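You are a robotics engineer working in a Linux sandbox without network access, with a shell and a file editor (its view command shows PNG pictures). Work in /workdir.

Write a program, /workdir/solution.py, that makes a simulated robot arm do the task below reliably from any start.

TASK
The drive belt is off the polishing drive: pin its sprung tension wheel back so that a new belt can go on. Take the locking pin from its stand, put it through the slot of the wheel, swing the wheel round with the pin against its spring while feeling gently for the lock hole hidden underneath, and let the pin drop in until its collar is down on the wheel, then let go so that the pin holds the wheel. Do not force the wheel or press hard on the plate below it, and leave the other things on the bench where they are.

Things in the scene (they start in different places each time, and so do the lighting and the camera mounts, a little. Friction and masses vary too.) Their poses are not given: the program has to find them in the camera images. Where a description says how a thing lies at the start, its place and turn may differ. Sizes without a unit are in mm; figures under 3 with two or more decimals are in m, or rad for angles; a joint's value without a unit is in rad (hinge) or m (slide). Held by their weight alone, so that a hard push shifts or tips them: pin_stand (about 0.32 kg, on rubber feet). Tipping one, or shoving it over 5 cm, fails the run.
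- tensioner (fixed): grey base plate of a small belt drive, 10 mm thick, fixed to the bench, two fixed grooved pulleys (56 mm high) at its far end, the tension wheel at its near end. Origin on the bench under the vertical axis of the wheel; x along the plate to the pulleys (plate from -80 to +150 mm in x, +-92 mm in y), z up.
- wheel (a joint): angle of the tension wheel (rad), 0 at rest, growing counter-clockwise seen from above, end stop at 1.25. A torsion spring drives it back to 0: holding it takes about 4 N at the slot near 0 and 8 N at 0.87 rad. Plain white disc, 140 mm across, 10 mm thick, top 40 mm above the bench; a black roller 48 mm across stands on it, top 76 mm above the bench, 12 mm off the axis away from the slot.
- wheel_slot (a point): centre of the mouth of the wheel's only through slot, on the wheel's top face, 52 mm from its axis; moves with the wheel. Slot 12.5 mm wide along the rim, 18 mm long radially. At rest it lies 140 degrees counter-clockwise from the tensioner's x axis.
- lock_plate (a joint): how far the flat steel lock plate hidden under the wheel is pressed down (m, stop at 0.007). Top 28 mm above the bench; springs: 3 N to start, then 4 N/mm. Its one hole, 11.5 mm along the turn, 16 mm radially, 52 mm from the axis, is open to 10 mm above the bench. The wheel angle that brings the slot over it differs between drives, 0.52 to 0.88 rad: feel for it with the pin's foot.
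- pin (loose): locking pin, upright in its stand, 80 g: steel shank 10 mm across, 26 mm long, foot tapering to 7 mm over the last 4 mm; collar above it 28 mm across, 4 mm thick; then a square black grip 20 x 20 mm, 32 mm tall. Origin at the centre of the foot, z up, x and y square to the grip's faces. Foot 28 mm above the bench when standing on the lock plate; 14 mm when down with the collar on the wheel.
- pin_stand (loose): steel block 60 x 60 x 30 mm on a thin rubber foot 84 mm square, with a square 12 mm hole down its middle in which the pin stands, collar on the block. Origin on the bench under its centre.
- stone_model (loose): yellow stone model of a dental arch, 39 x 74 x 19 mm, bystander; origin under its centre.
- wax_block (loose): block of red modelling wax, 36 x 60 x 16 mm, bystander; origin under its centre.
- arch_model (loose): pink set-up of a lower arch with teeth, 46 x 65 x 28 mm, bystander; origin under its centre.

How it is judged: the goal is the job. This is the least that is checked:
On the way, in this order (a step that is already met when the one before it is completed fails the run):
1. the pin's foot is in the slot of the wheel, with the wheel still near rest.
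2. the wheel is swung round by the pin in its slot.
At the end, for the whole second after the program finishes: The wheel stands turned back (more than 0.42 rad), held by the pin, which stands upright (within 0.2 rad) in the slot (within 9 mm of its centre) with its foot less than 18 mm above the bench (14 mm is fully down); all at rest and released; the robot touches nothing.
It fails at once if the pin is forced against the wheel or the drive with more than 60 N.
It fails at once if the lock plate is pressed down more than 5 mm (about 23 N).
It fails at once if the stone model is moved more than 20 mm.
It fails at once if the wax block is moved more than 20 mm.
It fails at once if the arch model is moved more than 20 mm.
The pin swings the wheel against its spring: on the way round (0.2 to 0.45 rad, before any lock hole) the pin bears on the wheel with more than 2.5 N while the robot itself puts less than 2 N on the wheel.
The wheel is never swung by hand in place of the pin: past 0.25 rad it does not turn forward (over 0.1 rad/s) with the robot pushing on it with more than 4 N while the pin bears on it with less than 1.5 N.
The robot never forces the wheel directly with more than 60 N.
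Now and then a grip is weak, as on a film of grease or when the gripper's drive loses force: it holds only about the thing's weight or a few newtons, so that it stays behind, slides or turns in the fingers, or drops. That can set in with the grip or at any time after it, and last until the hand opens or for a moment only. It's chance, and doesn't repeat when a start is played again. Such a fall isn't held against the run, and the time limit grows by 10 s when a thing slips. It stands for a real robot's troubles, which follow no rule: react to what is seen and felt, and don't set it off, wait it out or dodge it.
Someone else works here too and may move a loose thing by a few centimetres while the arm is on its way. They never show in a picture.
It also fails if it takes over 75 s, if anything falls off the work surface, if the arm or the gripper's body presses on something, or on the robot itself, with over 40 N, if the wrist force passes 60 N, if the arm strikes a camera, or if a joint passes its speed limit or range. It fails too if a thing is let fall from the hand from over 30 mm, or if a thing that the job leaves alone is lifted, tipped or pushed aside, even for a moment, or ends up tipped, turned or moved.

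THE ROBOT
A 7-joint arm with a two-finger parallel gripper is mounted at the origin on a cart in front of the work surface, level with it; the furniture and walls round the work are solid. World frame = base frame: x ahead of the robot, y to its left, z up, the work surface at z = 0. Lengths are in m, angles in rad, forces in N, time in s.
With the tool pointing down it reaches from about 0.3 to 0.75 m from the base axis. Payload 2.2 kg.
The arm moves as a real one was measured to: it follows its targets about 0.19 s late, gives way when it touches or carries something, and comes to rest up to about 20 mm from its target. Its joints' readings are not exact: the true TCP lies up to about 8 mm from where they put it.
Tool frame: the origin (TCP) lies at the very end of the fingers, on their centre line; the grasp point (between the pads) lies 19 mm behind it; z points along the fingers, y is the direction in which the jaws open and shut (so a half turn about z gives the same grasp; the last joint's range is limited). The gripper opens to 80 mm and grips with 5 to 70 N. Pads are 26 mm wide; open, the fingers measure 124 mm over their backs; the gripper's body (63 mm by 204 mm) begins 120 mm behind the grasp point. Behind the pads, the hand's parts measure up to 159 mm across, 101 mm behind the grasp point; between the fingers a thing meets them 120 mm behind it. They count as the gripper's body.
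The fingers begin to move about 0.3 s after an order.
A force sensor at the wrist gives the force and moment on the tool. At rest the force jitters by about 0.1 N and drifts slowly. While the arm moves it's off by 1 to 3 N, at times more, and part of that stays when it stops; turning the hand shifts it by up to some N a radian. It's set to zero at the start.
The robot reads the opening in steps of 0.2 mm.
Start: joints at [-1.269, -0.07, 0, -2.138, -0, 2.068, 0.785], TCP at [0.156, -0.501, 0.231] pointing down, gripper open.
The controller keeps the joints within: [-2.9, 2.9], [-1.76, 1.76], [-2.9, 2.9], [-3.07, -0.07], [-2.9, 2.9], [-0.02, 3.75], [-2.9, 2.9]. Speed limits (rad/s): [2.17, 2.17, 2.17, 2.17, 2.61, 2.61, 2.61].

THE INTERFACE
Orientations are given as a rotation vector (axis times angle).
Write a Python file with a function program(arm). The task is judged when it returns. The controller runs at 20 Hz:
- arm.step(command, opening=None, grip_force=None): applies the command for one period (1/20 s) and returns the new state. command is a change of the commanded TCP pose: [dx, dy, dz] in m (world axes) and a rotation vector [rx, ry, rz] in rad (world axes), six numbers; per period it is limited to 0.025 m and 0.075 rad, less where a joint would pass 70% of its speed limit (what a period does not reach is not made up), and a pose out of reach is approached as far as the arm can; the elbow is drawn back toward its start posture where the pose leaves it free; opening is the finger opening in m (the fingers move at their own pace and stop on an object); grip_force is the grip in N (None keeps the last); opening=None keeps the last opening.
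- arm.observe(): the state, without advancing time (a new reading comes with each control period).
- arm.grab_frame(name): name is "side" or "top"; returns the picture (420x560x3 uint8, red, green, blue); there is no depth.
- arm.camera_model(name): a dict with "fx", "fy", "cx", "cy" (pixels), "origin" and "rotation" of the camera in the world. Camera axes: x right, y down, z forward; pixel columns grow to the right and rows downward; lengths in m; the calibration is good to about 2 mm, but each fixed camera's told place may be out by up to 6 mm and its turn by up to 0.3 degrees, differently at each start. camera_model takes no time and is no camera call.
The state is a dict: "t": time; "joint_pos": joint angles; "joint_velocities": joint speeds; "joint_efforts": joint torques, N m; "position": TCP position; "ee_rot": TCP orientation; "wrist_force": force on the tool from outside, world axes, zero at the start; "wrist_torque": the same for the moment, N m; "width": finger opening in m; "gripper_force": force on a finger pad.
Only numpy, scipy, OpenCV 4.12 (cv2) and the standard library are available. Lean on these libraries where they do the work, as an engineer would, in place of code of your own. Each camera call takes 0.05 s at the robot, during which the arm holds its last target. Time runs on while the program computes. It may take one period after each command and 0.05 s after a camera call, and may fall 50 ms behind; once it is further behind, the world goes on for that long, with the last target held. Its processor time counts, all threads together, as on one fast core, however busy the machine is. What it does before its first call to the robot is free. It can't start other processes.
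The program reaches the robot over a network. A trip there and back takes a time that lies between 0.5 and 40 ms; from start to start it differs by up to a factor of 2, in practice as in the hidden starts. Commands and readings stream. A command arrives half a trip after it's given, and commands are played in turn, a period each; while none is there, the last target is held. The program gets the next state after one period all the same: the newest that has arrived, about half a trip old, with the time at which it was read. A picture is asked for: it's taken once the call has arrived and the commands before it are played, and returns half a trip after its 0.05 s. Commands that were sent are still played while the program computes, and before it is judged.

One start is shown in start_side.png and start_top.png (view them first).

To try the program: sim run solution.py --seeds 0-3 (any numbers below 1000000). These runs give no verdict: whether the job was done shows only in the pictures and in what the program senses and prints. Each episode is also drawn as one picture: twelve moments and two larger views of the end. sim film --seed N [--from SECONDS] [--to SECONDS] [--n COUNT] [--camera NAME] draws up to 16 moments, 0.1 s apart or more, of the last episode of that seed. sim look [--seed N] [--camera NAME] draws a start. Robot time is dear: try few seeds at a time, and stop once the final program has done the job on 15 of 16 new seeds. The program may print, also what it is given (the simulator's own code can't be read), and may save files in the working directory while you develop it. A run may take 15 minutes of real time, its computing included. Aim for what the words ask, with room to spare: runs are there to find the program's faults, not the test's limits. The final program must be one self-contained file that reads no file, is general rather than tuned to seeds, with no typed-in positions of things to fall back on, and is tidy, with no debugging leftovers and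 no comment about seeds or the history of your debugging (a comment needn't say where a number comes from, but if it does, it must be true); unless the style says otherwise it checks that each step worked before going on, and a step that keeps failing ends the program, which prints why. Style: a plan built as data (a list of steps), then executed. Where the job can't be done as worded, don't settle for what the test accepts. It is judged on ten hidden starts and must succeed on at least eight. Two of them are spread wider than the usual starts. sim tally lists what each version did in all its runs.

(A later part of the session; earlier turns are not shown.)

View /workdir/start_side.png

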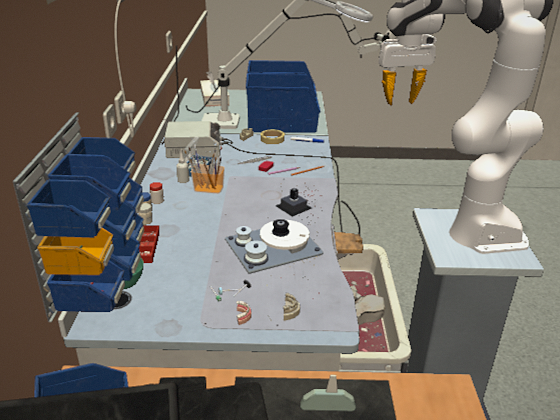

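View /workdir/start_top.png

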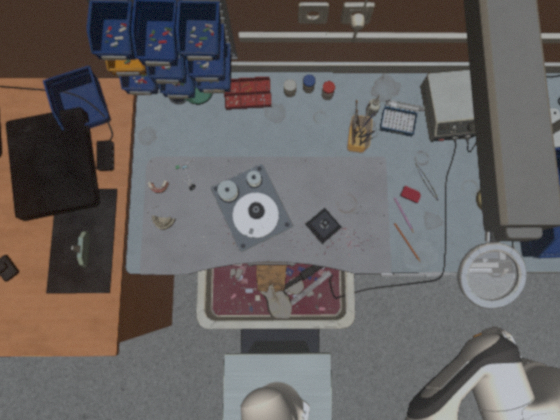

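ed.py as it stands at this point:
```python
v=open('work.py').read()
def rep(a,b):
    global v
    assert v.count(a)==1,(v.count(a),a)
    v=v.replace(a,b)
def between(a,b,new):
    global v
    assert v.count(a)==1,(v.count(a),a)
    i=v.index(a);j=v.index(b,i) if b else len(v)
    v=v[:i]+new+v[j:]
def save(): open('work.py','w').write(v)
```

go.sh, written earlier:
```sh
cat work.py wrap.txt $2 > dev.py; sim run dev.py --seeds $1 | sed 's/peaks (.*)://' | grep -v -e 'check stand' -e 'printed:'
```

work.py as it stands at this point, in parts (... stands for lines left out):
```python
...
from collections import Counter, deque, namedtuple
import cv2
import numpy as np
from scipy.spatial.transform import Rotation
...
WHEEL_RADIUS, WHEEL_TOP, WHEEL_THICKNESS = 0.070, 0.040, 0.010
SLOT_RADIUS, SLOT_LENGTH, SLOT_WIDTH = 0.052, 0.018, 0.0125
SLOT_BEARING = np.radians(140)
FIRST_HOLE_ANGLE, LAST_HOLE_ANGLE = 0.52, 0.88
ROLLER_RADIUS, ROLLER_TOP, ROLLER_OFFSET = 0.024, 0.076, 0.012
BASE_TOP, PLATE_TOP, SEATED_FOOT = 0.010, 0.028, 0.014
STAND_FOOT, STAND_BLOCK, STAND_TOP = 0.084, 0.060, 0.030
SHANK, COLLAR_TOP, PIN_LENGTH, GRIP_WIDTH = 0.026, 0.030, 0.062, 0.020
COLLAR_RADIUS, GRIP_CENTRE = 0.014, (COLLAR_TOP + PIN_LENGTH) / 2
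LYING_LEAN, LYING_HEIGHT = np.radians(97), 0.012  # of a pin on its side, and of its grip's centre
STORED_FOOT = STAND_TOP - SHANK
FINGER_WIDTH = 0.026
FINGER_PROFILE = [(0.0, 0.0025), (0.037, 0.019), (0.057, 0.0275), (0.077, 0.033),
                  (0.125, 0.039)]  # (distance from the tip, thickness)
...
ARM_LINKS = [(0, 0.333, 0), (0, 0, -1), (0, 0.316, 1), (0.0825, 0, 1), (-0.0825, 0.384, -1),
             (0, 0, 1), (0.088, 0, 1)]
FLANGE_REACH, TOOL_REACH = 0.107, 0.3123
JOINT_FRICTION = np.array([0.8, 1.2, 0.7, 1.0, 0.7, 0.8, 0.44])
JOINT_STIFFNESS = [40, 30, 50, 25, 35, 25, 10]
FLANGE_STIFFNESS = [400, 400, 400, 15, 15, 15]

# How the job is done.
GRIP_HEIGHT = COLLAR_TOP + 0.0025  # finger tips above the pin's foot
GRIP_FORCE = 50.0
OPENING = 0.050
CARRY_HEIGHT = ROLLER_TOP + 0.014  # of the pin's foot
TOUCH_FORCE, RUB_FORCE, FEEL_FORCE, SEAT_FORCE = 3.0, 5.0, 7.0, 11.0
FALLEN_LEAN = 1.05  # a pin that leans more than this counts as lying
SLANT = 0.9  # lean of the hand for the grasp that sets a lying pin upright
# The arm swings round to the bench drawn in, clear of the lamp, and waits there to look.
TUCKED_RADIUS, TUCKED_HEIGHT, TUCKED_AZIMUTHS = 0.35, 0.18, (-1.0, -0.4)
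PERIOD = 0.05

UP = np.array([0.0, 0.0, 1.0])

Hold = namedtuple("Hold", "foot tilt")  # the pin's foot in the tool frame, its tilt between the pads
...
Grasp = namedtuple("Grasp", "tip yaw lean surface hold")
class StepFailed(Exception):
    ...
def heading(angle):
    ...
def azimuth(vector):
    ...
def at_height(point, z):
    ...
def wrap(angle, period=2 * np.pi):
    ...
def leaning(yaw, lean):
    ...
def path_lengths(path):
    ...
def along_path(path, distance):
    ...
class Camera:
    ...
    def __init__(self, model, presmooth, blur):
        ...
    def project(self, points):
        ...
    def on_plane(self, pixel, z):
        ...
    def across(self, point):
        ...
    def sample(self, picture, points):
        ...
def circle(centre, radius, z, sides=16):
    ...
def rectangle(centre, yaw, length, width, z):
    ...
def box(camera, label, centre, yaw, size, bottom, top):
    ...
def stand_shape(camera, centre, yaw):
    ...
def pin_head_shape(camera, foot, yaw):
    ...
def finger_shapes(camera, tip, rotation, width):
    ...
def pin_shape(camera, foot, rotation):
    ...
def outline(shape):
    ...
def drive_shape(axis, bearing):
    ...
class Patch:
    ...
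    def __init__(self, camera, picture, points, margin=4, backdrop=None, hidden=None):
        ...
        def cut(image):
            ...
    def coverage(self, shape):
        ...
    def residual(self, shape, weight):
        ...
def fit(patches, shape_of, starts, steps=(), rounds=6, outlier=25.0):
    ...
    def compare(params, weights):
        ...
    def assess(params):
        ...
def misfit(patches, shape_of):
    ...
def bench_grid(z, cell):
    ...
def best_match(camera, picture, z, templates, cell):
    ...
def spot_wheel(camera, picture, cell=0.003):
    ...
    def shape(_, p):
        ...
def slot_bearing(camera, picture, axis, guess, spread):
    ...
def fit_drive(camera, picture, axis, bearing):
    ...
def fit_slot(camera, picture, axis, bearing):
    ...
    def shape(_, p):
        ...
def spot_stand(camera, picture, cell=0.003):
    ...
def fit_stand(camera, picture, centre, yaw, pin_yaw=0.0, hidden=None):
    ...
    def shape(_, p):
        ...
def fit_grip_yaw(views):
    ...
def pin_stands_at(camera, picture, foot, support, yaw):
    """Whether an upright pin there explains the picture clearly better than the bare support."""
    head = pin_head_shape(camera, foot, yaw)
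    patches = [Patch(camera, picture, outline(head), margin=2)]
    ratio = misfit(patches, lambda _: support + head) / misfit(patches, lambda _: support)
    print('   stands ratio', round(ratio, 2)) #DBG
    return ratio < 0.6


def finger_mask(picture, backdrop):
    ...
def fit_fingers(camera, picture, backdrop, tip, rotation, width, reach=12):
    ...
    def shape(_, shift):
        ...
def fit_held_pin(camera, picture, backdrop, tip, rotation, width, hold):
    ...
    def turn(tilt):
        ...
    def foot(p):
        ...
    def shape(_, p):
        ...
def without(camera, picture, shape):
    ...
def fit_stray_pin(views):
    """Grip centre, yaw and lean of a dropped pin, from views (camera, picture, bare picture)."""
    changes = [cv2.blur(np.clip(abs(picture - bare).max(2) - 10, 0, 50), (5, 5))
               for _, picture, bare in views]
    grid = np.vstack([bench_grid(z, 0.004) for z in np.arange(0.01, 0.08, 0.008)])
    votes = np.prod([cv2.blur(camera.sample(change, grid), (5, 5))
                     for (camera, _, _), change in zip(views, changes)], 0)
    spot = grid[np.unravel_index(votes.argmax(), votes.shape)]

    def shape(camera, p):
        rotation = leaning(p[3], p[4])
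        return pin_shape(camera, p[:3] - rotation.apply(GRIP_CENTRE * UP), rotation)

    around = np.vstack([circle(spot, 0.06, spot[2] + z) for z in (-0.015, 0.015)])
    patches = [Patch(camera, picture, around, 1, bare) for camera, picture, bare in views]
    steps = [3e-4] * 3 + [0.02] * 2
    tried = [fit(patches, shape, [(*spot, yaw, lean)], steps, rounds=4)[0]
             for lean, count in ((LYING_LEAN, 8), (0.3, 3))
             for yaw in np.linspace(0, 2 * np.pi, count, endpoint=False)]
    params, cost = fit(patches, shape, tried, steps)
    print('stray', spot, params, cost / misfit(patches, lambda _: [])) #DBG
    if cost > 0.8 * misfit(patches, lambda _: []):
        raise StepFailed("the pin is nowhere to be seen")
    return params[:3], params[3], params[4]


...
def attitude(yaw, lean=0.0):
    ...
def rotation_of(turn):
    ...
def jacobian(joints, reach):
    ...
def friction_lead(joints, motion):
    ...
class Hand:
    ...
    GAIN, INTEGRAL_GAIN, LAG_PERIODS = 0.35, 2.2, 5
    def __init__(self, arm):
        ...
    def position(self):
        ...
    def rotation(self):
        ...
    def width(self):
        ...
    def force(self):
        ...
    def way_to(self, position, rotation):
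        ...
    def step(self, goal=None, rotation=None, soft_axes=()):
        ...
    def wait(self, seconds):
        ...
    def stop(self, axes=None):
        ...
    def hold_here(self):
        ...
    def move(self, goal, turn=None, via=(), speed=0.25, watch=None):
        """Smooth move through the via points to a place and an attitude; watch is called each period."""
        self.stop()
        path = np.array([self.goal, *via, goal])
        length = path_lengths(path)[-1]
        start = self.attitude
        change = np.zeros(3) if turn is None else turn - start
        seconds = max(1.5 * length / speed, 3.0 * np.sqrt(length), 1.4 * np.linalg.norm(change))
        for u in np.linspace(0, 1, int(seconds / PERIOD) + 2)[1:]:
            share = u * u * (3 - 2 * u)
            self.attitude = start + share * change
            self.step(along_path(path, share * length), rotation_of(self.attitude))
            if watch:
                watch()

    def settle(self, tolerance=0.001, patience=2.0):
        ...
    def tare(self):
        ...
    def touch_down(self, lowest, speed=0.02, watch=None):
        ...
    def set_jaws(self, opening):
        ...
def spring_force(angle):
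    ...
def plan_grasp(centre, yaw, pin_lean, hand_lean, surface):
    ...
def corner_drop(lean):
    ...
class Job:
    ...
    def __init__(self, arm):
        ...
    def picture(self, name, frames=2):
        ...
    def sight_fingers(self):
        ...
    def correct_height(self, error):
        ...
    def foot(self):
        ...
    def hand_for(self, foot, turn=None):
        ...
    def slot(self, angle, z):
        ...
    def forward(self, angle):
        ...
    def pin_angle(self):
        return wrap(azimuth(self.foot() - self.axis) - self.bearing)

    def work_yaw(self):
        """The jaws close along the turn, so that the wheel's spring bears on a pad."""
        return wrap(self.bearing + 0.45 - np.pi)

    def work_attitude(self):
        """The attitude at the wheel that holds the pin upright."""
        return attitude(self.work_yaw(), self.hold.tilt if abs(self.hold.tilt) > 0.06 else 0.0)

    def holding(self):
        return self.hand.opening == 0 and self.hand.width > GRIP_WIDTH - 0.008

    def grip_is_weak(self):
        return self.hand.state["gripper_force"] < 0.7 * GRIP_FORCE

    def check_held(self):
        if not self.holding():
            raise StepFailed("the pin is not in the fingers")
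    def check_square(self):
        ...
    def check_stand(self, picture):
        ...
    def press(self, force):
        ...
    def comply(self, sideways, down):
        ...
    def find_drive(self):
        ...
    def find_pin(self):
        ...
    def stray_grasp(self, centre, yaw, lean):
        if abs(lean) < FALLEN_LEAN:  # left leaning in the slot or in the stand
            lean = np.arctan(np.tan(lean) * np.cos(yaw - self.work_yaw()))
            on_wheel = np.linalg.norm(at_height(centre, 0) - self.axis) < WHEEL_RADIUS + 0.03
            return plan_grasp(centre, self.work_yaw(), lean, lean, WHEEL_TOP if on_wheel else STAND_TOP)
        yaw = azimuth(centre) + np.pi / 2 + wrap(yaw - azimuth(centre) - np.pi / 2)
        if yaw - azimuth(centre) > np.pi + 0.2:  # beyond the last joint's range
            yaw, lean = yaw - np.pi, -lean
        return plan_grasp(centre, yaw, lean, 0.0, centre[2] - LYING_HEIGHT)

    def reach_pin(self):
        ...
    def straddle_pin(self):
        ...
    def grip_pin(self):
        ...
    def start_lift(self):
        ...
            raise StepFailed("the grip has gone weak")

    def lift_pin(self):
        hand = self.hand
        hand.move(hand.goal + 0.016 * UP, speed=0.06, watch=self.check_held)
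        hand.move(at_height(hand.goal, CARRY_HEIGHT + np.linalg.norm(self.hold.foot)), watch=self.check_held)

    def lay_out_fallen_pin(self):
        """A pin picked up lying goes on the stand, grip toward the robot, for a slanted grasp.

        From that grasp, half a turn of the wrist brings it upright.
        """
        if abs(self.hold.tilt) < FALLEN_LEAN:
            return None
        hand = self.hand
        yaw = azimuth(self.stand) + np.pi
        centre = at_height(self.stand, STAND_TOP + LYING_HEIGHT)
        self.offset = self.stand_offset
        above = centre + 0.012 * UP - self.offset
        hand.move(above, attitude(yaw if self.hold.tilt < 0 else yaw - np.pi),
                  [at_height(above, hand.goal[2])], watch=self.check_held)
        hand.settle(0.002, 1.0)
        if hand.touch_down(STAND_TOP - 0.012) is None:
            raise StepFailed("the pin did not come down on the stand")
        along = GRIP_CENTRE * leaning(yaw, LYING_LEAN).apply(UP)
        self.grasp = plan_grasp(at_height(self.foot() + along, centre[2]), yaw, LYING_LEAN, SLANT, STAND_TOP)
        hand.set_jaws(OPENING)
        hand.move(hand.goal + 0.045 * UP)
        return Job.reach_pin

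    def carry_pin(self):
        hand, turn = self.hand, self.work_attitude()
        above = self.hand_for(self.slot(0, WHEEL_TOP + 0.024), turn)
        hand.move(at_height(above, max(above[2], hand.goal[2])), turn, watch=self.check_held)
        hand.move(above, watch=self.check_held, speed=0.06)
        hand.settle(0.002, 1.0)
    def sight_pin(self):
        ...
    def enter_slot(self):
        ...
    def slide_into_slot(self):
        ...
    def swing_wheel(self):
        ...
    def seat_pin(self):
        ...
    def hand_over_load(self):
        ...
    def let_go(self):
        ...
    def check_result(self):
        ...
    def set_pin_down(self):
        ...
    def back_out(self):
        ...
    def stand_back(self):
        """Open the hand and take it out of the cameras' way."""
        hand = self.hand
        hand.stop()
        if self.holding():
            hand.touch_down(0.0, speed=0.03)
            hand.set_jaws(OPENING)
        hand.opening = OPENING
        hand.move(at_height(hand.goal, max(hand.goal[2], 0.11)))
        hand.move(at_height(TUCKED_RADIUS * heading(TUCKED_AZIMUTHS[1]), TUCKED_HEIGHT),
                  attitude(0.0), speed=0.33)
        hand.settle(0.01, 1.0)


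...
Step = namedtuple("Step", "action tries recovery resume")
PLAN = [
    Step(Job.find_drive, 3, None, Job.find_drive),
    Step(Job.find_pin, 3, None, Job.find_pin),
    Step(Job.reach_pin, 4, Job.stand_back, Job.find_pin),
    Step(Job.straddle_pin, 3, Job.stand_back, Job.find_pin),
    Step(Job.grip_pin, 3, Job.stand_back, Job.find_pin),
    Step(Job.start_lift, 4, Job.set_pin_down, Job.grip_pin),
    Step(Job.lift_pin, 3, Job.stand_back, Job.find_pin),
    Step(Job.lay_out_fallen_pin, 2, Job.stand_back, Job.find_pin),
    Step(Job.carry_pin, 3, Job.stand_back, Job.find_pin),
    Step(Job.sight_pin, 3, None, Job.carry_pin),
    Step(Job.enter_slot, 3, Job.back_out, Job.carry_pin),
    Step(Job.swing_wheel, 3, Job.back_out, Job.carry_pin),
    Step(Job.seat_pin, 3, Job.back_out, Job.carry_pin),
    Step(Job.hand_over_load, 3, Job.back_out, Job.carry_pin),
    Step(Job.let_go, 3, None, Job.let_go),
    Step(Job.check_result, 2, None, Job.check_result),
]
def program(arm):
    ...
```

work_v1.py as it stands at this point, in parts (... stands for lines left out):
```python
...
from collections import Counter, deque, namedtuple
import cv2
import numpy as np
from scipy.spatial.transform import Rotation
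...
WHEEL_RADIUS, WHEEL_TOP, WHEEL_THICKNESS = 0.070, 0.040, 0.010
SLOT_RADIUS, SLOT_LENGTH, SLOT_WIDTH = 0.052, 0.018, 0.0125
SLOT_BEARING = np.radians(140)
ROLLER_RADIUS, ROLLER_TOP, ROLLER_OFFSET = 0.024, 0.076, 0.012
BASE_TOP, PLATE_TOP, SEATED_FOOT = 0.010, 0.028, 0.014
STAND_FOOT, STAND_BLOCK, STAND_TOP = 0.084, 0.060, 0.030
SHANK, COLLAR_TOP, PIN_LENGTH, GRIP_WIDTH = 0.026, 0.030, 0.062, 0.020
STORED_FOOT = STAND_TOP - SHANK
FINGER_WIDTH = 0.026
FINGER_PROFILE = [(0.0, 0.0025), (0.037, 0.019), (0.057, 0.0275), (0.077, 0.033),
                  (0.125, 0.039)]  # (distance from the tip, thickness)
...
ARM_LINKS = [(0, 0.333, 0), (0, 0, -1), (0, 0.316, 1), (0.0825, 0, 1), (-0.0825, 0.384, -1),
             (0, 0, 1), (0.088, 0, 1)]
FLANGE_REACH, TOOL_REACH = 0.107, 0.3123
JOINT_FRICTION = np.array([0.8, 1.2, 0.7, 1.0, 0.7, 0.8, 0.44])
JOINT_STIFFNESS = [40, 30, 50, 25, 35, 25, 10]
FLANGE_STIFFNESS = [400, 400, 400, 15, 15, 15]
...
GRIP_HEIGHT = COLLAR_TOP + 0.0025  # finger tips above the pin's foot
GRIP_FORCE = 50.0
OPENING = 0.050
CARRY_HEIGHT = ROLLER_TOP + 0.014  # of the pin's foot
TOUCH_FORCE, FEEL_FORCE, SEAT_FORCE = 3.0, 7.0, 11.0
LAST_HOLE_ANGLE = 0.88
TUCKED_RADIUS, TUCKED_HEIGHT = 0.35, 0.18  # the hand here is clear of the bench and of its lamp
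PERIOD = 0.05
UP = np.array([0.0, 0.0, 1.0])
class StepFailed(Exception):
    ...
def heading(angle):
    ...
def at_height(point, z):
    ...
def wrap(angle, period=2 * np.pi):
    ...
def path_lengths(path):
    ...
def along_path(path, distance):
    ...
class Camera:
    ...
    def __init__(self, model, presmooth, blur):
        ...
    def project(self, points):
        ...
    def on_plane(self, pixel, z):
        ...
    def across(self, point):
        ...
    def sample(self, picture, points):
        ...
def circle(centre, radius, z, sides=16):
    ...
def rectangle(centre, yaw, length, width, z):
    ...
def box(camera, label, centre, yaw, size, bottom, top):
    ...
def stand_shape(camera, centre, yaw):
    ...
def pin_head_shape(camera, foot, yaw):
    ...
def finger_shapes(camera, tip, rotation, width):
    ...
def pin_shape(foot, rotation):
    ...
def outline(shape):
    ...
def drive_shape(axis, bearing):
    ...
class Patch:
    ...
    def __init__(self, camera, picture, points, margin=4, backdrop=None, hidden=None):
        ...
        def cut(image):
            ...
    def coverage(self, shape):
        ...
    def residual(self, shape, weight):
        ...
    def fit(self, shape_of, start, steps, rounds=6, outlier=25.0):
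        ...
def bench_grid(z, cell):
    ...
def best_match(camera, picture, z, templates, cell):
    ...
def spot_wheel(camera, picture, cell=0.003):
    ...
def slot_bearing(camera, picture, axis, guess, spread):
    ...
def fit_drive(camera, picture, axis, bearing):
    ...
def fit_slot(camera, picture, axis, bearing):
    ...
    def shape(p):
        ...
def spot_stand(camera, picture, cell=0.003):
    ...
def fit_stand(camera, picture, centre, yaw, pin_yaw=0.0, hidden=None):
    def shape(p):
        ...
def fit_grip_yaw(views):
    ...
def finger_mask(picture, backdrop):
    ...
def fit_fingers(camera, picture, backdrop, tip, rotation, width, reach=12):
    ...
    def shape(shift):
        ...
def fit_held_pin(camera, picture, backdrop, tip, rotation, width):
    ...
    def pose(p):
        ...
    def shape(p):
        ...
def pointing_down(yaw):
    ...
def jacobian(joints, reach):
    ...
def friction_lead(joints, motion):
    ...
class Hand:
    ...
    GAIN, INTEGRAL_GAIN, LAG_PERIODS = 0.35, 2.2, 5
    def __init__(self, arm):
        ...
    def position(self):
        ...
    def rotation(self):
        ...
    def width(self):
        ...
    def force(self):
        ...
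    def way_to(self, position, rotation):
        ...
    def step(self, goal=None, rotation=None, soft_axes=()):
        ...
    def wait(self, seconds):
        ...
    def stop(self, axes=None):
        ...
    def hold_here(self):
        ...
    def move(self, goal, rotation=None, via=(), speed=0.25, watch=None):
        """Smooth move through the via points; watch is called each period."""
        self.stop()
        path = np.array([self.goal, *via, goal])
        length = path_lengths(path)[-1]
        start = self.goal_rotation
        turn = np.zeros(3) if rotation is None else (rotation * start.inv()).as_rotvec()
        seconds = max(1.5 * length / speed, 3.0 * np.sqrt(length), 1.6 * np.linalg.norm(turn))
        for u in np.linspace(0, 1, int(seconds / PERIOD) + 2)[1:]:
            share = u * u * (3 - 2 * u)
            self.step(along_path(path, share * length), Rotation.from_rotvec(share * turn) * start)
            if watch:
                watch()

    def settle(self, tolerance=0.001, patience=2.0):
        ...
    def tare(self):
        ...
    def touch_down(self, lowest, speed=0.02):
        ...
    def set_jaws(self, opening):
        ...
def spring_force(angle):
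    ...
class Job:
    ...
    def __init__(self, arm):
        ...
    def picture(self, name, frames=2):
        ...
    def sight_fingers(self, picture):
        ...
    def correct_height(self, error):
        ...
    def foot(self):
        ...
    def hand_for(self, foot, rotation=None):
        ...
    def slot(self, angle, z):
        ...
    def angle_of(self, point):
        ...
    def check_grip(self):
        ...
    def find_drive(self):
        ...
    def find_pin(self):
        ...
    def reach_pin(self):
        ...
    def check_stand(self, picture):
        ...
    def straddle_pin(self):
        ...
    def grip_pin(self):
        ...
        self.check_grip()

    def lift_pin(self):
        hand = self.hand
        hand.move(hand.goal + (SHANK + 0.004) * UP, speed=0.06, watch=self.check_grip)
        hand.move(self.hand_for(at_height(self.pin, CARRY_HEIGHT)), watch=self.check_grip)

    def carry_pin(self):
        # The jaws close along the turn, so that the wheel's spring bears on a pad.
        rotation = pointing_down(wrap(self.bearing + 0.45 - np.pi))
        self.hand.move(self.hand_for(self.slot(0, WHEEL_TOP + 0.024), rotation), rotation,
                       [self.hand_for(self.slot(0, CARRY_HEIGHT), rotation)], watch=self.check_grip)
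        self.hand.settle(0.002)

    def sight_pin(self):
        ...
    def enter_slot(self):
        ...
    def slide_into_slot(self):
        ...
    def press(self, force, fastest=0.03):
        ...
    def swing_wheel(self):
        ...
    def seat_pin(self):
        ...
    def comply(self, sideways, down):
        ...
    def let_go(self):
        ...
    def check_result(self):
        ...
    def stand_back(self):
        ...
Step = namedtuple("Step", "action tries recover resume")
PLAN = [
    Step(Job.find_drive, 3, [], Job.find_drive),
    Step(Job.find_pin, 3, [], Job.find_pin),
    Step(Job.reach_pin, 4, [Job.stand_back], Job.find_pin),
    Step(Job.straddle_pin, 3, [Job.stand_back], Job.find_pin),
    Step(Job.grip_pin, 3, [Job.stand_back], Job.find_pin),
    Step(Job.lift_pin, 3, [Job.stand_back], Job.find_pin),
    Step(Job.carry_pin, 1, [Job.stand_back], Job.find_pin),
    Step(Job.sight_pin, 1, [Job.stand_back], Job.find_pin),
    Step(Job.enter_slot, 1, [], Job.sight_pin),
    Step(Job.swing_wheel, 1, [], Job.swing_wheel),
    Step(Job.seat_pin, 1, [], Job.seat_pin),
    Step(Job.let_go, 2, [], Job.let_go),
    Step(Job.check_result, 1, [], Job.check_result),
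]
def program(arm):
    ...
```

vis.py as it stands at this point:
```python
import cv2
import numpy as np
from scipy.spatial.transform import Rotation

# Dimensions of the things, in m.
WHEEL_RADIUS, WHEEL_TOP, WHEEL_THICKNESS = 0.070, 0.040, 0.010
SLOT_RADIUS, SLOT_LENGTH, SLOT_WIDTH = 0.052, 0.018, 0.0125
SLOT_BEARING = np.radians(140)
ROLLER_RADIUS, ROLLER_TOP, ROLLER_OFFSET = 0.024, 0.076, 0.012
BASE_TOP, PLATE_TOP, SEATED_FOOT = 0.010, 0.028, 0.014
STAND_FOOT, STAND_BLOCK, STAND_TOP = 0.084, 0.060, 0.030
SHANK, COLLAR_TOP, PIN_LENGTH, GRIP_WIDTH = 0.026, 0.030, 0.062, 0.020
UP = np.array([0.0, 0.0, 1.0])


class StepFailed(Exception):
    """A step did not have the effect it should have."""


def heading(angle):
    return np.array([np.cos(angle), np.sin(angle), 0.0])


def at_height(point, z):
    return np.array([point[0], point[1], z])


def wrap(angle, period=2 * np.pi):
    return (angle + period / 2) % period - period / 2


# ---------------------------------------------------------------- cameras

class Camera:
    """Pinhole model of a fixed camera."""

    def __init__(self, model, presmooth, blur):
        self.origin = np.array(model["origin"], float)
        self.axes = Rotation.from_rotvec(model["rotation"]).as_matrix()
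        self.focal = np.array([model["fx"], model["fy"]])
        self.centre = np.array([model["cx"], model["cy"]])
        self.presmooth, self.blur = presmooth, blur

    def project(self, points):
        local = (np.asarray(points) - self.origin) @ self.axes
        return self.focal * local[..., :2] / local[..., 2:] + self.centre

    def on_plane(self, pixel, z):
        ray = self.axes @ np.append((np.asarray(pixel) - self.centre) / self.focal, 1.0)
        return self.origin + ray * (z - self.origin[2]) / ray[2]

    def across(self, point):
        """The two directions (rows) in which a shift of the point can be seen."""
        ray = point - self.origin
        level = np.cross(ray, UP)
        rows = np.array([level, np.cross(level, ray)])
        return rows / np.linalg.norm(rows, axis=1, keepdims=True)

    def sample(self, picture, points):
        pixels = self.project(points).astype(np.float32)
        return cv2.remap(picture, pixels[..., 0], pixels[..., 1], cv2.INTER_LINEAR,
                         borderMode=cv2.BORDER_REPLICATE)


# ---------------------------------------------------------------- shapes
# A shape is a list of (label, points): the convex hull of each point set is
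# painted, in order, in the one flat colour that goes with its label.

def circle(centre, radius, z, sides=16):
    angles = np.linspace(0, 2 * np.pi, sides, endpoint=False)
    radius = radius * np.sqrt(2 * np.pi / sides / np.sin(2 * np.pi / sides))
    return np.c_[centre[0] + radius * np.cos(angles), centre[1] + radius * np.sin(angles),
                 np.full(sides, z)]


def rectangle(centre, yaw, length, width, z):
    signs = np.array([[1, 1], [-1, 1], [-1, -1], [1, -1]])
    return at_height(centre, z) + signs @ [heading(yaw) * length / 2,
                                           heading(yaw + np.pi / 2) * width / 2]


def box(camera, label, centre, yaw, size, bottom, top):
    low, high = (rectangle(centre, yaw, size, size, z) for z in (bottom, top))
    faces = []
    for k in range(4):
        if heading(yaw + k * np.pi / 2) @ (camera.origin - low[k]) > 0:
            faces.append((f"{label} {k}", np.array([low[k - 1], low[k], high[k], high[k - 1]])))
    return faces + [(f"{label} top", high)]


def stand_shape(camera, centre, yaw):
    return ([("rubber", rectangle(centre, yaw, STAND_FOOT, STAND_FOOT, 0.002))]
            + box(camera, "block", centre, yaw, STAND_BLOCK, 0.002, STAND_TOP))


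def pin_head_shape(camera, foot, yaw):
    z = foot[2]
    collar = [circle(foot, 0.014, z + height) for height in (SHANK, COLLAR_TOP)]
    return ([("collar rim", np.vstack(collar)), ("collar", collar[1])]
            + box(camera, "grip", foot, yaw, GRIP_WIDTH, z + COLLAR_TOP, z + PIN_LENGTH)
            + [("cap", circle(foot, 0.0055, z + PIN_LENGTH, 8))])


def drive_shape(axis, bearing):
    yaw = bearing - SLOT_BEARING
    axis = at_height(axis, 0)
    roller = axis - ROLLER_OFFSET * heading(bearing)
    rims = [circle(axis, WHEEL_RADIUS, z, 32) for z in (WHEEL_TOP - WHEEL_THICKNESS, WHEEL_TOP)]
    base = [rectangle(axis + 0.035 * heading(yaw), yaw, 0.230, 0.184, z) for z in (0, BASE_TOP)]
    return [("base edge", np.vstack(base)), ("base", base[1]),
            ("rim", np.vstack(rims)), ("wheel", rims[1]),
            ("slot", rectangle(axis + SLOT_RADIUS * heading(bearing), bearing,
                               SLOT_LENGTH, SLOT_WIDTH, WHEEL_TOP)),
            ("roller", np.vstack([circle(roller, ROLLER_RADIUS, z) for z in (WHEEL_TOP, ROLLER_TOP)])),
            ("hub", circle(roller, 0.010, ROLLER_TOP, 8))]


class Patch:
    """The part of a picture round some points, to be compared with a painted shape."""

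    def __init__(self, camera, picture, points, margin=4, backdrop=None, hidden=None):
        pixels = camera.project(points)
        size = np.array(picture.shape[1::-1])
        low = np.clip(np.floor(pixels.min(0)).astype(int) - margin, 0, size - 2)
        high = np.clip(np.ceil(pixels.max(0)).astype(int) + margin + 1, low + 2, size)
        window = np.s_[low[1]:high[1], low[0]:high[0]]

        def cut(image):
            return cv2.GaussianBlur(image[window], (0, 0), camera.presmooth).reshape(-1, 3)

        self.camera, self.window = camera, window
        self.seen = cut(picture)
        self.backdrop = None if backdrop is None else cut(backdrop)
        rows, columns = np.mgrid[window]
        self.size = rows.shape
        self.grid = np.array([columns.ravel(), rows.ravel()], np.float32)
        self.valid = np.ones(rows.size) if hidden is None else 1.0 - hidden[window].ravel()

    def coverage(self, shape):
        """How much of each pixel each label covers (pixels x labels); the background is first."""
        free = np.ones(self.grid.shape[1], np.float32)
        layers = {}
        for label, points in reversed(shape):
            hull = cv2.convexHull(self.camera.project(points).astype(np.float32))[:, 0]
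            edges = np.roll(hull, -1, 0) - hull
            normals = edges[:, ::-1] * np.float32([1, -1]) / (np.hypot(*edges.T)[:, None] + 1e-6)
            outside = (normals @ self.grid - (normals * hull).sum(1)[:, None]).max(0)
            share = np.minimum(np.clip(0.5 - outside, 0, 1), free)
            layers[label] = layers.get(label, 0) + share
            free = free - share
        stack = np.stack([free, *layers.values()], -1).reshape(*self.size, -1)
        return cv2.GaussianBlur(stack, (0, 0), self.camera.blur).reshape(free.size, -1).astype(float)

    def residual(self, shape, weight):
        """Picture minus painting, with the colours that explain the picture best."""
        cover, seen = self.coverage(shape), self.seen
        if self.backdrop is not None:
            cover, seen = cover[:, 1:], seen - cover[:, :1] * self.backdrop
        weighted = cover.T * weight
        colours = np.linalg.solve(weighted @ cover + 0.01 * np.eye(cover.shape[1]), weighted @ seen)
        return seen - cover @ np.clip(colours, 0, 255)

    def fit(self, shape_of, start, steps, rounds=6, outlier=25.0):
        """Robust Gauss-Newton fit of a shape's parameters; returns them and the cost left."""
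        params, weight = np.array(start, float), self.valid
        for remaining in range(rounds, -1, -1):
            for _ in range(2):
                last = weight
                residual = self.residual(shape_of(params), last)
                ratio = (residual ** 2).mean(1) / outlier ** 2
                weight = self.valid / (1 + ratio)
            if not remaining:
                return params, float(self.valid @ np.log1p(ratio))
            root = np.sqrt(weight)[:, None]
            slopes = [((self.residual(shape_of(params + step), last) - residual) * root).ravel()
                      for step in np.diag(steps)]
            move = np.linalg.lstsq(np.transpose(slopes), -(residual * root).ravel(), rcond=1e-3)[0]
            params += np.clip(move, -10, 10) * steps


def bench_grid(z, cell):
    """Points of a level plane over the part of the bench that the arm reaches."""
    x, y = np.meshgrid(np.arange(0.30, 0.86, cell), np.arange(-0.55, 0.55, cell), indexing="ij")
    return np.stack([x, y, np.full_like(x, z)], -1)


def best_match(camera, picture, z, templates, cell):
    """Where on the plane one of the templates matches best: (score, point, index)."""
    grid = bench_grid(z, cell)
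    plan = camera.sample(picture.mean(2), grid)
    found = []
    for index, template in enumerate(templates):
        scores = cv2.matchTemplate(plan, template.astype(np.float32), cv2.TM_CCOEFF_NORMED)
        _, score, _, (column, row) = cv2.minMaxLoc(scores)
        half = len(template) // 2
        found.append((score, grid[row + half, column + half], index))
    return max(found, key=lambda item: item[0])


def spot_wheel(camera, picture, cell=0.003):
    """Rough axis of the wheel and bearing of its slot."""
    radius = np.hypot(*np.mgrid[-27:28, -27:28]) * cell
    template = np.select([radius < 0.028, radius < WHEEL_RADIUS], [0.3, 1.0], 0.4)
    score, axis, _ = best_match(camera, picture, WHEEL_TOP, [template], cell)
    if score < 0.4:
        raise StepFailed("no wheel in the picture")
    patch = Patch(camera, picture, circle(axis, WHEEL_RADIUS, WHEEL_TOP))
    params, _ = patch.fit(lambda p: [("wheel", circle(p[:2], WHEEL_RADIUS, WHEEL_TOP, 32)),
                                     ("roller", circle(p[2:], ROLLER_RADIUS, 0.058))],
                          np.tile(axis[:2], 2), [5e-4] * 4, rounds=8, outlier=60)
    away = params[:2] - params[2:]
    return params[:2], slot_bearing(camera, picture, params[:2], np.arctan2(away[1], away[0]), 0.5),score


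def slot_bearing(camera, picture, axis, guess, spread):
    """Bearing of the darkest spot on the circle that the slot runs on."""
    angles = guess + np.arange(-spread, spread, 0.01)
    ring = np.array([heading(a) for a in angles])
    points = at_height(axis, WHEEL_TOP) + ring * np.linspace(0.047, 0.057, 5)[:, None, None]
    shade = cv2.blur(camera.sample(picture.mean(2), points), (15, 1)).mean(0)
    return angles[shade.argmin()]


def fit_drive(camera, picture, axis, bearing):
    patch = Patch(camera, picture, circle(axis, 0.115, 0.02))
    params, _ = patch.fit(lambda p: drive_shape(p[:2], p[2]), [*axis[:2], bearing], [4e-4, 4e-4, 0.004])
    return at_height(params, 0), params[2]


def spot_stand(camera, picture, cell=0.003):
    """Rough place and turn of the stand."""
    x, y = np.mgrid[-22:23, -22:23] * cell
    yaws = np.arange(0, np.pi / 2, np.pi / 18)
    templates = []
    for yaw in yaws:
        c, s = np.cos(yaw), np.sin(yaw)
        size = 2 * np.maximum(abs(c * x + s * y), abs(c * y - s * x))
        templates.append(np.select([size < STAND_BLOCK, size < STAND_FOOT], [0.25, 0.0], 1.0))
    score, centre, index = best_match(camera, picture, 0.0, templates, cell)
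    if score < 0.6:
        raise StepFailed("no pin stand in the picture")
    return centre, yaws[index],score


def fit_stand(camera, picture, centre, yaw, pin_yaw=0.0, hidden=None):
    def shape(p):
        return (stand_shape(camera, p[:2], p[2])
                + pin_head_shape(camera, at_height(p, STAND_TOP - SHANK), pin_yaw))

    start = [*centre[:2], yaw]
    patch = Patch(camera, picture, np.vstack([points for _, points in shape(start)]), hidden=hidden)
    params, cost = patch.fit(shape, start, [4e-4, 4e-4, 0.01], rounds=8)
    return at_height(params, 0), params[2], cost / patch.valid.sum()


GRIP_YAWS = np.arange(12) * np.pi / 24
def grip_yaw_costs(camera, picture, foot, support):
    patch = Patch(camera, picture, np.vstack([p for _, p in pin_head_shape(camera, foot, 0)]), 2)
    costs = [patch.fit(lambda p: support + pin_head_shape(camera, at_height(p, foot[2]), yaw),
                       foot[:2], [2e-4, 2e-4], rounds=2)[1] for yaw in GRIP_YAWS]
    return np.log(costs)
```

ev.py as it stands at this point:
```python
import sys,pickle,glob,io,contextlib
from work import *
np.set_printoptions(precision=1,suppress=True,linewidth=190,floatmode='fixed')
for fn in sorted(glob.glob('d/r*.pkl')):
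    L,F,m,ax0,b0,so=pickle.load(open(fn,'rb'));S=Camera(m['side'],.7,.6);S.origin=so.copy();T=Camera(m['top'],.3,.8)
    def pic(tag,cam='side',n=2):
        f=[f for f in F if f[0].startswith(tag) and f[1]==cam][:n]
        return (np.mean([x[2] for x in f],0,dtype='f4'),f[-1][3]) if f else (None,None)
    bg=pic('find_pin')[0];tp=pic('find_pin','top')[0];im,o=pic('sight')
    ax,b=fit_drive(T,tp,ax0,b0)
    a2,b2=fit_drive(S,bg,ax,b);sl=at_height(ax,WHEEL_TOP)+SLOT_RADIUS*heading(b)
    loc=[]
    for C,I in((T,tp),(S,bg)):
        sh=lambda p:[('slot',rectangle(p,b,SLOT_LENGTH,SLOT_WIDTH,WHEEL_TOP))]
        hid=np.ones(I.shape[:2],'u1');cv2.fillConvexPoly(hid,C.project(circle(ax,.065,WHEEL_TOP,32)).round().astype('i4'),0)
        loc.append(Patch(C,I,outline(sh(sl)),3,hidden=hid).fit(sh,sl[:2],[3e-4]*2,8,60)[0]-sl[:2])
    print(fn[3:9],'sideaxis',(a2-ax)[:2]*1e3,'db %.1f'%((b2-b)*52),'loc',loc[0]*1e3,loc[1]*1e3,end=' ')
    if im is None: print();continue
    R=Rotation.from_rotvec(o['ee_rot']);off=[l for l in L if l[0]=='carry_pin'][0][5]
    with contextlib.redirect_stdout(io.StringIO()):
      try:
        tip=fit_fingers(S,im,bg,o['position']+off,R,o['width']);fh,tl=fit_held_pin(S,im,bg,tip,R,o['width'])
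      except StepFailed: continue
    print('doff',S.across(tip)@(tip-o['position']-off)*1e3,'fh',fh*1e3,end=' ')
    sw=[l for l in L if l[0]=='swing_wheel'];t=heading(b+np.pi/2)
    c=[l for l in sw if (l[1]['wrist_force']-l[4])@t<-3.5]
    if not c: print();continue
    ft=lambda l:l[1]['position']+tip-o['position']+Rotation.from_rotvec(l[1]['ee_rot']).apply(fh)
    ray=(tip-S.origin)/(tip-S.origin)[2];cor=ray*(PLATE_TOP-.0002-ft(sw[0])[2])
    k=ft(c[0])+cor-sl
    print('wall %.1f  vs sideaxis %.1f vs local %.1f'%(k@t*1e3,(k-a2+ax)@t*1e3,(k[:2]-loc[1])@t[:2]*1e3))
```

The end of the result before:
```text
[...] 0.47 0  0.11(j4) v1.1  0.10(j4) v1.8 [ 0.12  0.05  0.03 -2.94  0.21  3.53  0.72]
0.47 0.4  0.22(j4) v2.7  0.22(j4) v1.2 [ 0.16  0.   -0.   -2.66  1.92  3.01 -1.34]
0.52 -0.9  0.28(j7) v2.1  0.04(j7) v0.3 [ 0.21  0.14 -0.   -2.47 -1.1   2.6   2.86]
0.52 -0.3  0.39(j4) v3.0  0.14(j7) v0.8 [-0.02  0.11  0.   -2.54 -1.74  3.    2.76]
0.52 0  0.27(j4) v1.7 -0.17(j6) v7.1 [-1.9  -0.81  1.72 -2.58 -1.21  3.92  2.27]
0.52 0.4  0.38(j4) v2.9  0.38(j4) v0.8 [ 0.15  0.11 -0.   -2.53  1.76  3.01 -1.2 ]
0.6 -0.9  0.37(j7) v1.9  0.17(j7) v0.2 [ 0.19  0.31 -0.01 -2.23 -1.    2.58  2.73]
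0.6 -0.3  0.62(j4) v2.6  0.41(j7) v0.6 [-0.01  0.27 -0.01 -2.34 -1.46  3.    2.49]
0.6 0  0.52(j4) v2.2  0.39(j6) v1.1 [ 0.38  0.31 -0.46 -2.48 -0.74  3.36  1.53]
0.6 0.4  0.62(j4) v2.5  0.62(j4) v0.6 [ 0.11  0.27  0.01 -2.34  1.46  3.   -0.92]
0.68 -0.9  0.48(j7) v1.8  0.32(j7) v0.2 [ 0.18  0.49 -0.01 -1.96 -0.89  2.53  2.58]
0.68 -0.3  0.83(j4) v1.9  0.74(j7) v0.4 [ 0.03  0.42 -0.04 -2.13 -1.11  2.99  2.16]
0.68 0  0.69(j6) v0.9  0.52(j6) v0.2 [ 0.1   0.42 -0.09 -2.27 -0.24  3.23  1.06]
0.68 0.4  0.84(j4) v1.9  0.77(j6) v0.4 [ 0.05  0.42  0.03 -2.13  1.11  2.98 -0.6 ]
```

```bash
cd /workdir; python3 - <<'E'
from ed import *
rep("SLANT = 0.9 ","SLANT = 1.14 ")
rep("seconds = max(1.5 * length / speed, 3.0 * np.sqrt(length), 1.4 * np.linalg.norm(change))","seconds = max(1.5 * length / speed, 3.0 * np.sqrt(length),\n                      np.linalg.norm(change * [2.0, 2.0, 1.45]))")
between("    def work_attitude","    def holding",'''    def work_attitude(self):
        """The attitude at the wheel that holds the pin upright."""
        yaw, tilt = self.work_yaw(), np.clip(self.hold.tilt, -0.8, 0.6)
        if tilt < -SLIGHT_LEAN:  # leaning far straight toward the robot would stretch the wrist out
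            yaw = max(yaw, azimuth(self.axis) + 0.75)
        return attitude(yaw, tilt if abs(tilt) > 0.06 else 0.0)

''')
rep("FALLEN_LEAN = 1.05","SLIGHT_LEAN = 0.25  # the hand can lean this much in any direction\nFALLEN_LEAN = 1.05")
rep("return plan_grasp(centre, self.work_yaw(), lean, lean, WHEEL_TOP if on_wheel else STAND_TOP)","return plan_grasp(centre, self.work_yaw(), lean, np.clip(lean, -SLIGHT_LEAN, SLIGHT_LEAN),\n                              WHEEL_TOP if on_wheel else STAND_TOP)")
rep("np.linalg.norm(self.hold.foot)), watch=self.check_held)","np.linalg.norm(self.hold.foot)),\n                  attitude(self.grasp.yaw), watch=self.check_held)")
rep("max(hand.goal[2], 0.11)))","max(hand.goal[2], 0.11)), attitude(hand.attitude[2]))")
between("    def lay_out_fallen_pin","    def carry_pin",'''    def lay_out_fallen_pin(self):
        """Lay a pin that was picked up lying on the stand, and slant the hand to take it end on."""
        if abs(self.hold.tilt) < FALLEN_LEAN:
            return None
        hand = self.hand
        # The grip points across the arm's reach, toward the middle of the bench.
        yaw = azimuth(self.stand) - np.copysign(1.8, self.stand[1])
        turn = attitude(yaw if self.hold.tilt < 0 else yaw + np.copysign(np.pi, self.stand[1]))
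        centre = at_height(self.stand, STAND_TOP + LYING_HEIGHT)
        self.offset, self.sight = self.stand_offset, UP
        above = centre + 0.008 * UP - self.offset
        hand.move(at_height(above, hand.goal[2]), turn, watch=self.check_held)
        hand.move(above, watch=self.check_held, speed=0.12)
        hand.settle(0.002, 1.0)
        if hand.touch_down(STAND_TOP - 0.012, watch=self.check_held) is None:
            raise StepFailed("the pin did not come down on the stand")
        centre = at_height(self.foot() + leaning(yaw, LYING_LEAN).apply(GRIP_CENTRE * UP), centre[2])
        self.grasp = plan_grasp(centre, yaw, LYING_LEAN, SLANT, STAND_TOP)
        hand.set_jaws(OPENING)
        hand.move(hand.goal + 0.045 * UP)
        hand.move(self.grasp.tip + 0.045 * UP - self.offset, attitude(yaw, SLANT))
        return Job.straddle_pin

''')
rep("return ratio < 0.6","return ratio < 0.48")
rep("np.vstack([bench_grid(z, 0.004) for","np.vstack([bench_grid(z, 0.004, nearest=0.40) for")
rep("def bench_grid(z, cell):","def bench_grid(z, cell, nearest=0.30):")
rep("np.arange(0.30, 0.86, cell)","np.arange(nearest, 0.88, cell)")
save()
E
cat > f_swing.txt <<'E'
def fault(s,t,k):
    if t=='swing_wheel' and s.n==45 and not hasattr(s,'left'): s.left=14
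    if getattr(s,'left',0)>0: s.left-=1;k['opening']=.05
E
sh go.sh 19-22 f_drop.txt | grep -v 'stands r'; sh go.sh 23-24 f_swing.txt
```

```text
seed 19: ran (59.72 s, 1.42 s of it while the program computed)
   {'wrist_N': 15.89, 'joint_speed': 0.59}
    drive [0.57   0.0054 0.    ] 2.2044989434097326 [ 0.006  -0.0036  0.    ]
    stand [ 0.5847 -0.2207  0.    ] [ 0.585 -0.22   0.   ] -0.23268603773216667
    offset [0.0058 0.0135 0.    ]
    touch -0.000830013454332007 [ 0.0059  0.0118 -0.0008]
    grip 0.017982 49.94159370660782 [-0.1508 -0.4166 -0.0941]
    carry_pin failed: the pin is not in the fingers
    stand [ 0.5835 -0.2184  0.    ] [ 0.5834 -0.2174  0.    ] -0.4083519477966442
    stray [ 0.508 -0.118  0.01 ] [ 0.5096 -0.12    0.0116  2.4891  1.6145] 0.18789775658746277
    offset [ 0.0037  0.0098 -0.0008]
    touch 0.00038623890889308635 [ 0.0037  0.0105 -0.0004]
    grip 0.01776 49.99798983335495 [-0.1251 -0.241   0.1332]
    touch -0.0037512843744780325 [ 0.0059  0.0118 -0.0046]
    grip 0.01776 49.686035416852974 [ 0.3145  0.0358 -0.4131]
    offset [ 0.0033  0.0064 -0.0046]
    held [-0.0026 -0.0025 -0.544 ] 0.5078088788129396
    probe [0.0006 0.0001 0.0256] [-2.6181 -0.7735  3.4675]
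    depth 0.013391216953679744
    seated 0.7978426697042229 0.7789838275714809 [0.516  0.014  0.0118] [-0.005   1.6336  3.8556]
    result [ 0.0021 -0.0015]
    The wheel is pinned back at 0.78 rad.
    log 326519 reach_pin@1.0 straddle_pin@5.1 grip_pin@10.3 start_lift@11.1 lift_pin@11.6 carry_pin@12.8 stand_back@14.3 reach_pin@17.1 straddle_pin@21.1 grip_pin@23.9 start_lift@24.8 lift_pin@25.3 lay_out_fallen_pin@26.8 straddle_pin@34.8 grip_pin@38.0 start_lift@38.9 lift_pin@39.4 carry_pin@42.1 sight_pin@45.2 enter_slot@45.3 swing_wheel@48.7 seat_pin@53.9 hand_over_load@54.9 let_go@56.1
    grip min 0.0 width 7.1..32.0 Fz swing 7.9
seed 20: ran (69.34 s, 2.19 s of it while the program computed)
   {'wrist_N': 14.93, 'joint_speed': 0.53}
    drive [0.6691 0.0381 0.    ] 3.080533178901943 [ 0.0102 -0.0019  0.    ]
    stand [ 0.5147 -0.136   0.    ] [ 0.5135 -0.1361  0.    ] -0.8387232506233008
    offset [-0.0014 -0.0042  0.    ]
    touch -0.00024504523347341003 [-0.0015 -0.0046 -0.0002]
    grip 0.01776 49.97625768184662 [-0.0179 -0.431  -0.026 ]
    carry_pin failed: the pin is not in the fingers
    stand [ 0.5144 -0.1352  0.    ] [ 0.5132 -0.1357  0.    ] -1.4922781452781027
    stray [0.564 0.006 0.01 ] [0.5631 0.0046 0.0128 1.3448 1.6345] 0.11705264007339028
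    offset [-0.0033 -0.0015 -0.0002]
    touch -0.007707869993104344 [-0.0033 -0.0139 -0.008 ]
    grip 0.000444 0.07856352342272999 [-0.4191 -0.395   0.1756]
    grip_pin failed: the pin is not in the fingers
    stand [ 0.5145 -0.1352  0.    ] [ 0.5132 -0.1357  0.    ] -1.4818376254467516
    stray [ 0.552 -0.01   0.018] [ 0.5538 -0.0076  0.0132  1.6552  1.5649] 0.0914219095677054
    offset [-0.0031 -0.0133 -0.008 ]
    touch 0.009417240905951115 [-0.003   0.002   0.0015]
    grip 0.016872 49.987537048443 [-0.1179 -0.0546 -0.3187]
    touch -0.0015736175082182828 [-0.0015 -0.0046 -0.0018]
    grip 0.016428 49.93468289983127 [ 0.1836 -0.3021 -0.6903]
    offset [-0.0028 -0.0071 -0.0018]
    held [-0.0001 -0.0035 -0.5046] 0.3178355080739793
    probe [0.0017 0.0001 0.0275] [-0.8189 -0.0513  3.342 ]
    depth 0.012697257164608629
    seated 0.8357559374369643 0.7864039873186917 [0.6266 0.0004 0.0141] [-0.105   1.3721  1.6935]
    result [0.0043 0.0008]
    The wheel is pinned back at 0.79 rad.
    log 351523 reach_pin@1.0 straddle_pin@4.4 grip_pin@9.0 start_lift@9.8 lift_pin@10.3 carry_pin@11.5 stand_back@13.0 reach_pin@16.0 straddle_pin@18.4 grip_pin@22.9 stand_back@23.9 reach_pin@28.0 straddle_pin@30.8 grip_pin@35.1 start_lift@36.0 lift_pin@36.5 lay_out_fallen_pin@37.9 straddle_pin@45.9 grip_pin@48.5 start_lift@49.4 lift_pin@49.9 carry_pin@52.6 sight_pin@55.6 enter_slot@55.8 swing_wheel@58.8 seat_pin@63.7 hand_over_load@64.4 let_go@65.8
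    grip min 0.0 width 7.1..32.0 Fz swing 7.8
seed 21: ran (57.28 s, 1.42 s of it while the program computed)
   {'wrist_N': 13.79, 'joint_speed': 0.55}
    drive [0.5967 0.0315 0.    ] 2.1206364297305553 [-0.0093 -0.0001  0.    ]
    stand [ 0.479  -0.2435  0.    ] [ 0.4805 -0.2407  0.    ] -0.5686792015229849
    offset [0.009  0.0122 0.    ]
    touch -0.00032519007723339974 [ 0.009   0.0115 -0.0003]
    grip 0.018426 49.98343954794109 [-0.0007  0.167  -0.2049]
    carry_pin failed: the pin is not in the fingers
    stand [ 0.4785 -0.243   0.    ] [ 0.4801 -0.24    0.    ] -0.17328350975069173
    stray [ 0.548 -0.078  0.018] [ 0.547  -0.0806  0.0142  0.6127  1.5702] 0.41181892880434745
    offset [ 0.0068  0.0116 -0.0003]
    touch 0.002362326322086423 [0.0069 0.0159 0.002 ]
    grip 0.01776 52.90796532179229 [-0.2037  0.1071 -0.1967]
    touch -0.0014876582405805062 [ 0.009   0.0115 -0.0018]
    grip 0.019314 7.523123770952225 [-0.497   0.0807 -0.5447]
    offset [ 0.0064  0.0081 -0.0018]
    held [ 0.0022 -0.0046 -0.4527] 0.51287004841353
    probe [0.0021 0.0004 0.0284] [-0.3236 -0.0233  3.3341]
    depth 0.013057909638140866
    seated 0.7571646892813875 0.7383555522101797 [0.5447 0.0466 0.0147] [0.6158 1.7995 3.4359]
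    result [0.0003 0.0001]
    The wheel is pinned back at 0.74 rad.
    log 345092 reach_pin@1.1 straddle_pin@4.7 grip_pin@9.9 start_lift@10.7 lift_pin@11.2 carry_pin@12.4 stand_back@13.9 reach_pin@16.7 straddle_pin@18.9 grip_pin@22.2 start_lift@23.1 lift_pin@23.6 lay_out_fallen_pin@25.0 straddle_pin@32.8 grip_pin@35.4 start_lift@36.5 lift_pin@37.0 carry_pin@39.7 sight_pin@43.2 enter_slot@43.3 swing_wheel@46.7 seat_pin@51.6 hand_over_load@52.5 let_go@53.7
    grip min 0.0 width 7.1..32.0 Fz swing 7.6
seed 22: stopped at 75.00 s: out of time (75.0 s, 1.72 s of it while the program computed)
   {'wrist_N': 8.13, 'joint_speed': 0.7}
    drive [0.6326 0.0259 0.    ] 3.0099801060236215 [-0.0011  0.0078  0.    ]
    stand [0.4848 0.3735 0.    ] [0.4846 0.3709 0.    ] -0.805920188428554
    offset [-0.0052 -0.0027  0.    ]
    touch -0.0005661401266187534 [-0.0053 -0.0034 -0.0006]
    grip 0.01776 49.999088644981384 [-0.3737 -0.0462 -0.127 ]
    carry_pin failed: the pin is not in the fingers
    stand [0.4848 0.3734 0.    ] [0.4844 0.371  0.    ] -0.08255230506055922
    stray [0.524 0.202 0.018] [0.5217 0.2067 0.0135 4.8243 1.7955] 0.08607734322656692
    offset [-0.0036 -0.0008 -0.0006]
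    touch 0.0019287368039893338 [-0.0035  0.0019  0.0014]
    grip 0.01776 49.99621957540512 [-0.0427  0.2003  0.145 ]
    touch 0.00481800599083838 [-0.0053 -0.0034  0.0043]
    grip 0.01776 48.717175939818844 [ 0.4849 -0.4806  0.2835]
    offset [-0.0013  0.011   0.0043]
    held [ 0.0011  0.0024 -0.383 ] 0.26369349769836886
    offset [-0.002   0.0089  0.0043]
    held [ 0.0007 -0.0013 -0.3897] 0.27843772155729174
    probe [0.0021 0.0007 0.0498] [-0.7446  0.1295  3.87  ]
    touch -0.002 [-0.0019  0.0055  0.0023]
    enter_slot failed: the pin does not find the slot
    offset [-0.0018  0.0078  0.0023]
    held [-0.     -0.0014 -0.4097] 0.28267628960886937
    probe [ 0.0013 -0.0005  0.0492] [-0.4583  0.1959  3.7874]
    touch -0.002 [-0.0017  0.0044  0.0003]
seed 19 drawn, picture: /workdir/pics/film_37_19.png
seed 20 drawn, picture: /workdir/pics/film_37_20.png
seed 21 drawn, picture: /workdir/pics/film_37_21.png
seed 22 drawn, picture: /workdir/pics/film_37_22.png
4 run
seed 23: stopped at 75.00 s: out of time (75.0 s, 1.04 s of it while the program computed)
   {'wrist_N': 10.09, 'joint_speed': 0.65}
    drive [0.5286 0.1009 0.    ] 2.5034092624614557 [0.0021 0.014  0.    ]
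    stand [0.5936 0.3753 0.    ] [0.5891 0.3684 0.    ] -1.5051031718370518
       stands ratio 0.16
       stands ratio 0.3
    offset [-0.006  -0.0061  0.    ]
    touch -0.0012932688313184032 [-0.006  -0.0077 -0.0013]
    grip 0.017982 49.99245643615723 [-0.1641 -0.0442 -0.1781]
    offset [-0.0035 -0.0076 -0.0013]
    held [ 0.0018 -0.0012  0.0103] 0.2981496579586556
    probe [0.0004 0.0008 0.0392] [-0.699   0.0474  3.9626]
    touch 0.0007753155812926446 [-0.0034 -0.0064 -0.0005]
    slid in [-0.0069 -0.0057  0.027 ]
    swing_wheel failed: the pin is askew (jaws at 24 mm)
    offset [-0.0036  0.0007 -0.0005]
    held [0.0049 0.0084 0.1421] 0.3205270319751069
    probe [-0.0005 -0.0007  0.0435] [-1.1449 -0.7533  4.7049]
    touch -0.002 [-0.0038 -0.0024 -0.0025]
    slid in [-0.0044 -0.0127  0.0291]
    swing_wheel failed: the wheel is not coming round with the pin
    offset [-0.0018 -0.0077 -0.0025]
    held [-0.002   0.0038  0.1375] 0.28742994669719996
    probe [ 0.0003 -0.0001  0.0386] [-0.3248 -0.5061  4.1791]
    touch 0.0013544176459478197 [-0.0017 -0.0055 -0.0012]
    enter_slot failed: the pin does not find the slot
    offset [-0.002  -0.004  -0.0012]
    held [-0.0004 -0.0003  0.1264] 0.27995551236265537
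    probe [ 0.0007 -0.0008  0.0405] [-0.3101 -0.1763  3.6116]
    touch -0.0004583068250589434 [-0.002  -0.0048 -0.0016]
seed 24: ran (50.47 s, 0.91 s of it while the program computed)
   {'wrist_N': 13.05, 'joint_speed': 0.7}
    drive [ 0.6213 -0.0304  0.    ] 2.635908336236963 [ 0.0052 -0.009   0.    ]
    stand [0.4794 0.4104 0.    ] [0.4801 0.4127 0.    ] -1.404469971727545
       stands ratio 0.18
       stands ratio 0.24
    offset [-0.0089  0.013   0.    ]
    touch -0.0009610409400397715 [-0.009   0.0118 -0.001 ]
    grip 0.01776 49.99387890100479 [-0.0806  0.01   -0.9102]
    offset [-0.0059  0.0129 -0.001 ]
    held [ 0.0013 -0.0016  0.0351] 0.25232646383080104
    probe [ 0.0004 -0.0001  0.0279] [-0.4531 -0.0585  4.1585]
    swing_wheel failed: the pin is askew (jaws at 23 mm)
    offset [-0.0066  0.0312 -0.001 ]
    held [0.0031 0.0027 0.0964] 0.4348607352680807
    probe [-0.0022 -0.0006  0.0486] [-1.1889 -0.0435  3.7466]
    touch -0.002 [-0.0066  0.0278 -0.003 ]
    enter_slot failed: the pin does not find the slot
    offset [-0.0062  0.0186 -0.003 ]
    held [-0.0007  0.0043  0.095 ] 0.3525175562924719
    probe [ 0.0003 -0.0004  0.0303] [-0.7099 -0.5372  3.4819]
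    depth 0.011847869686441366
    seated 0.5981089203473191 0.5630024540374015 [ 0.5651 -0.0337  0.018 ] [-1.0192  1.5502  3.1339]
    result [ 0.0055 -0.0001]
       stands ratio 0.12
    The wheel is pinned back at 0.56 rad.
    log 344726 reach_pin@1.0 straddle_pin@6.4 grip_pin@10.2 start_lift@11.1 lift_pin@11.6 carry_pin@12.7 sight_pin@16.7 enter_slot@16.9 swing_wheel@19.5 back_out@22.2 carry_pin@29.2 sight_pin@30.6 enter_slot@30.8 back_out@37.1 carry_pin@38.1 sight_pin@39.1 enter_slot@39.2 swing_wheel@41.8 seat_pin@45.2 hand_over_load@45.9 let_go@46.9
    grip min 3.7 width 17.8..23.3 Fz swing 8.3
seed 23 drawn, picture: /workdir/pics/film_39_23.png
seed 24 drawn, picture: /workdir/pics/film_39_24.png
2 run
```

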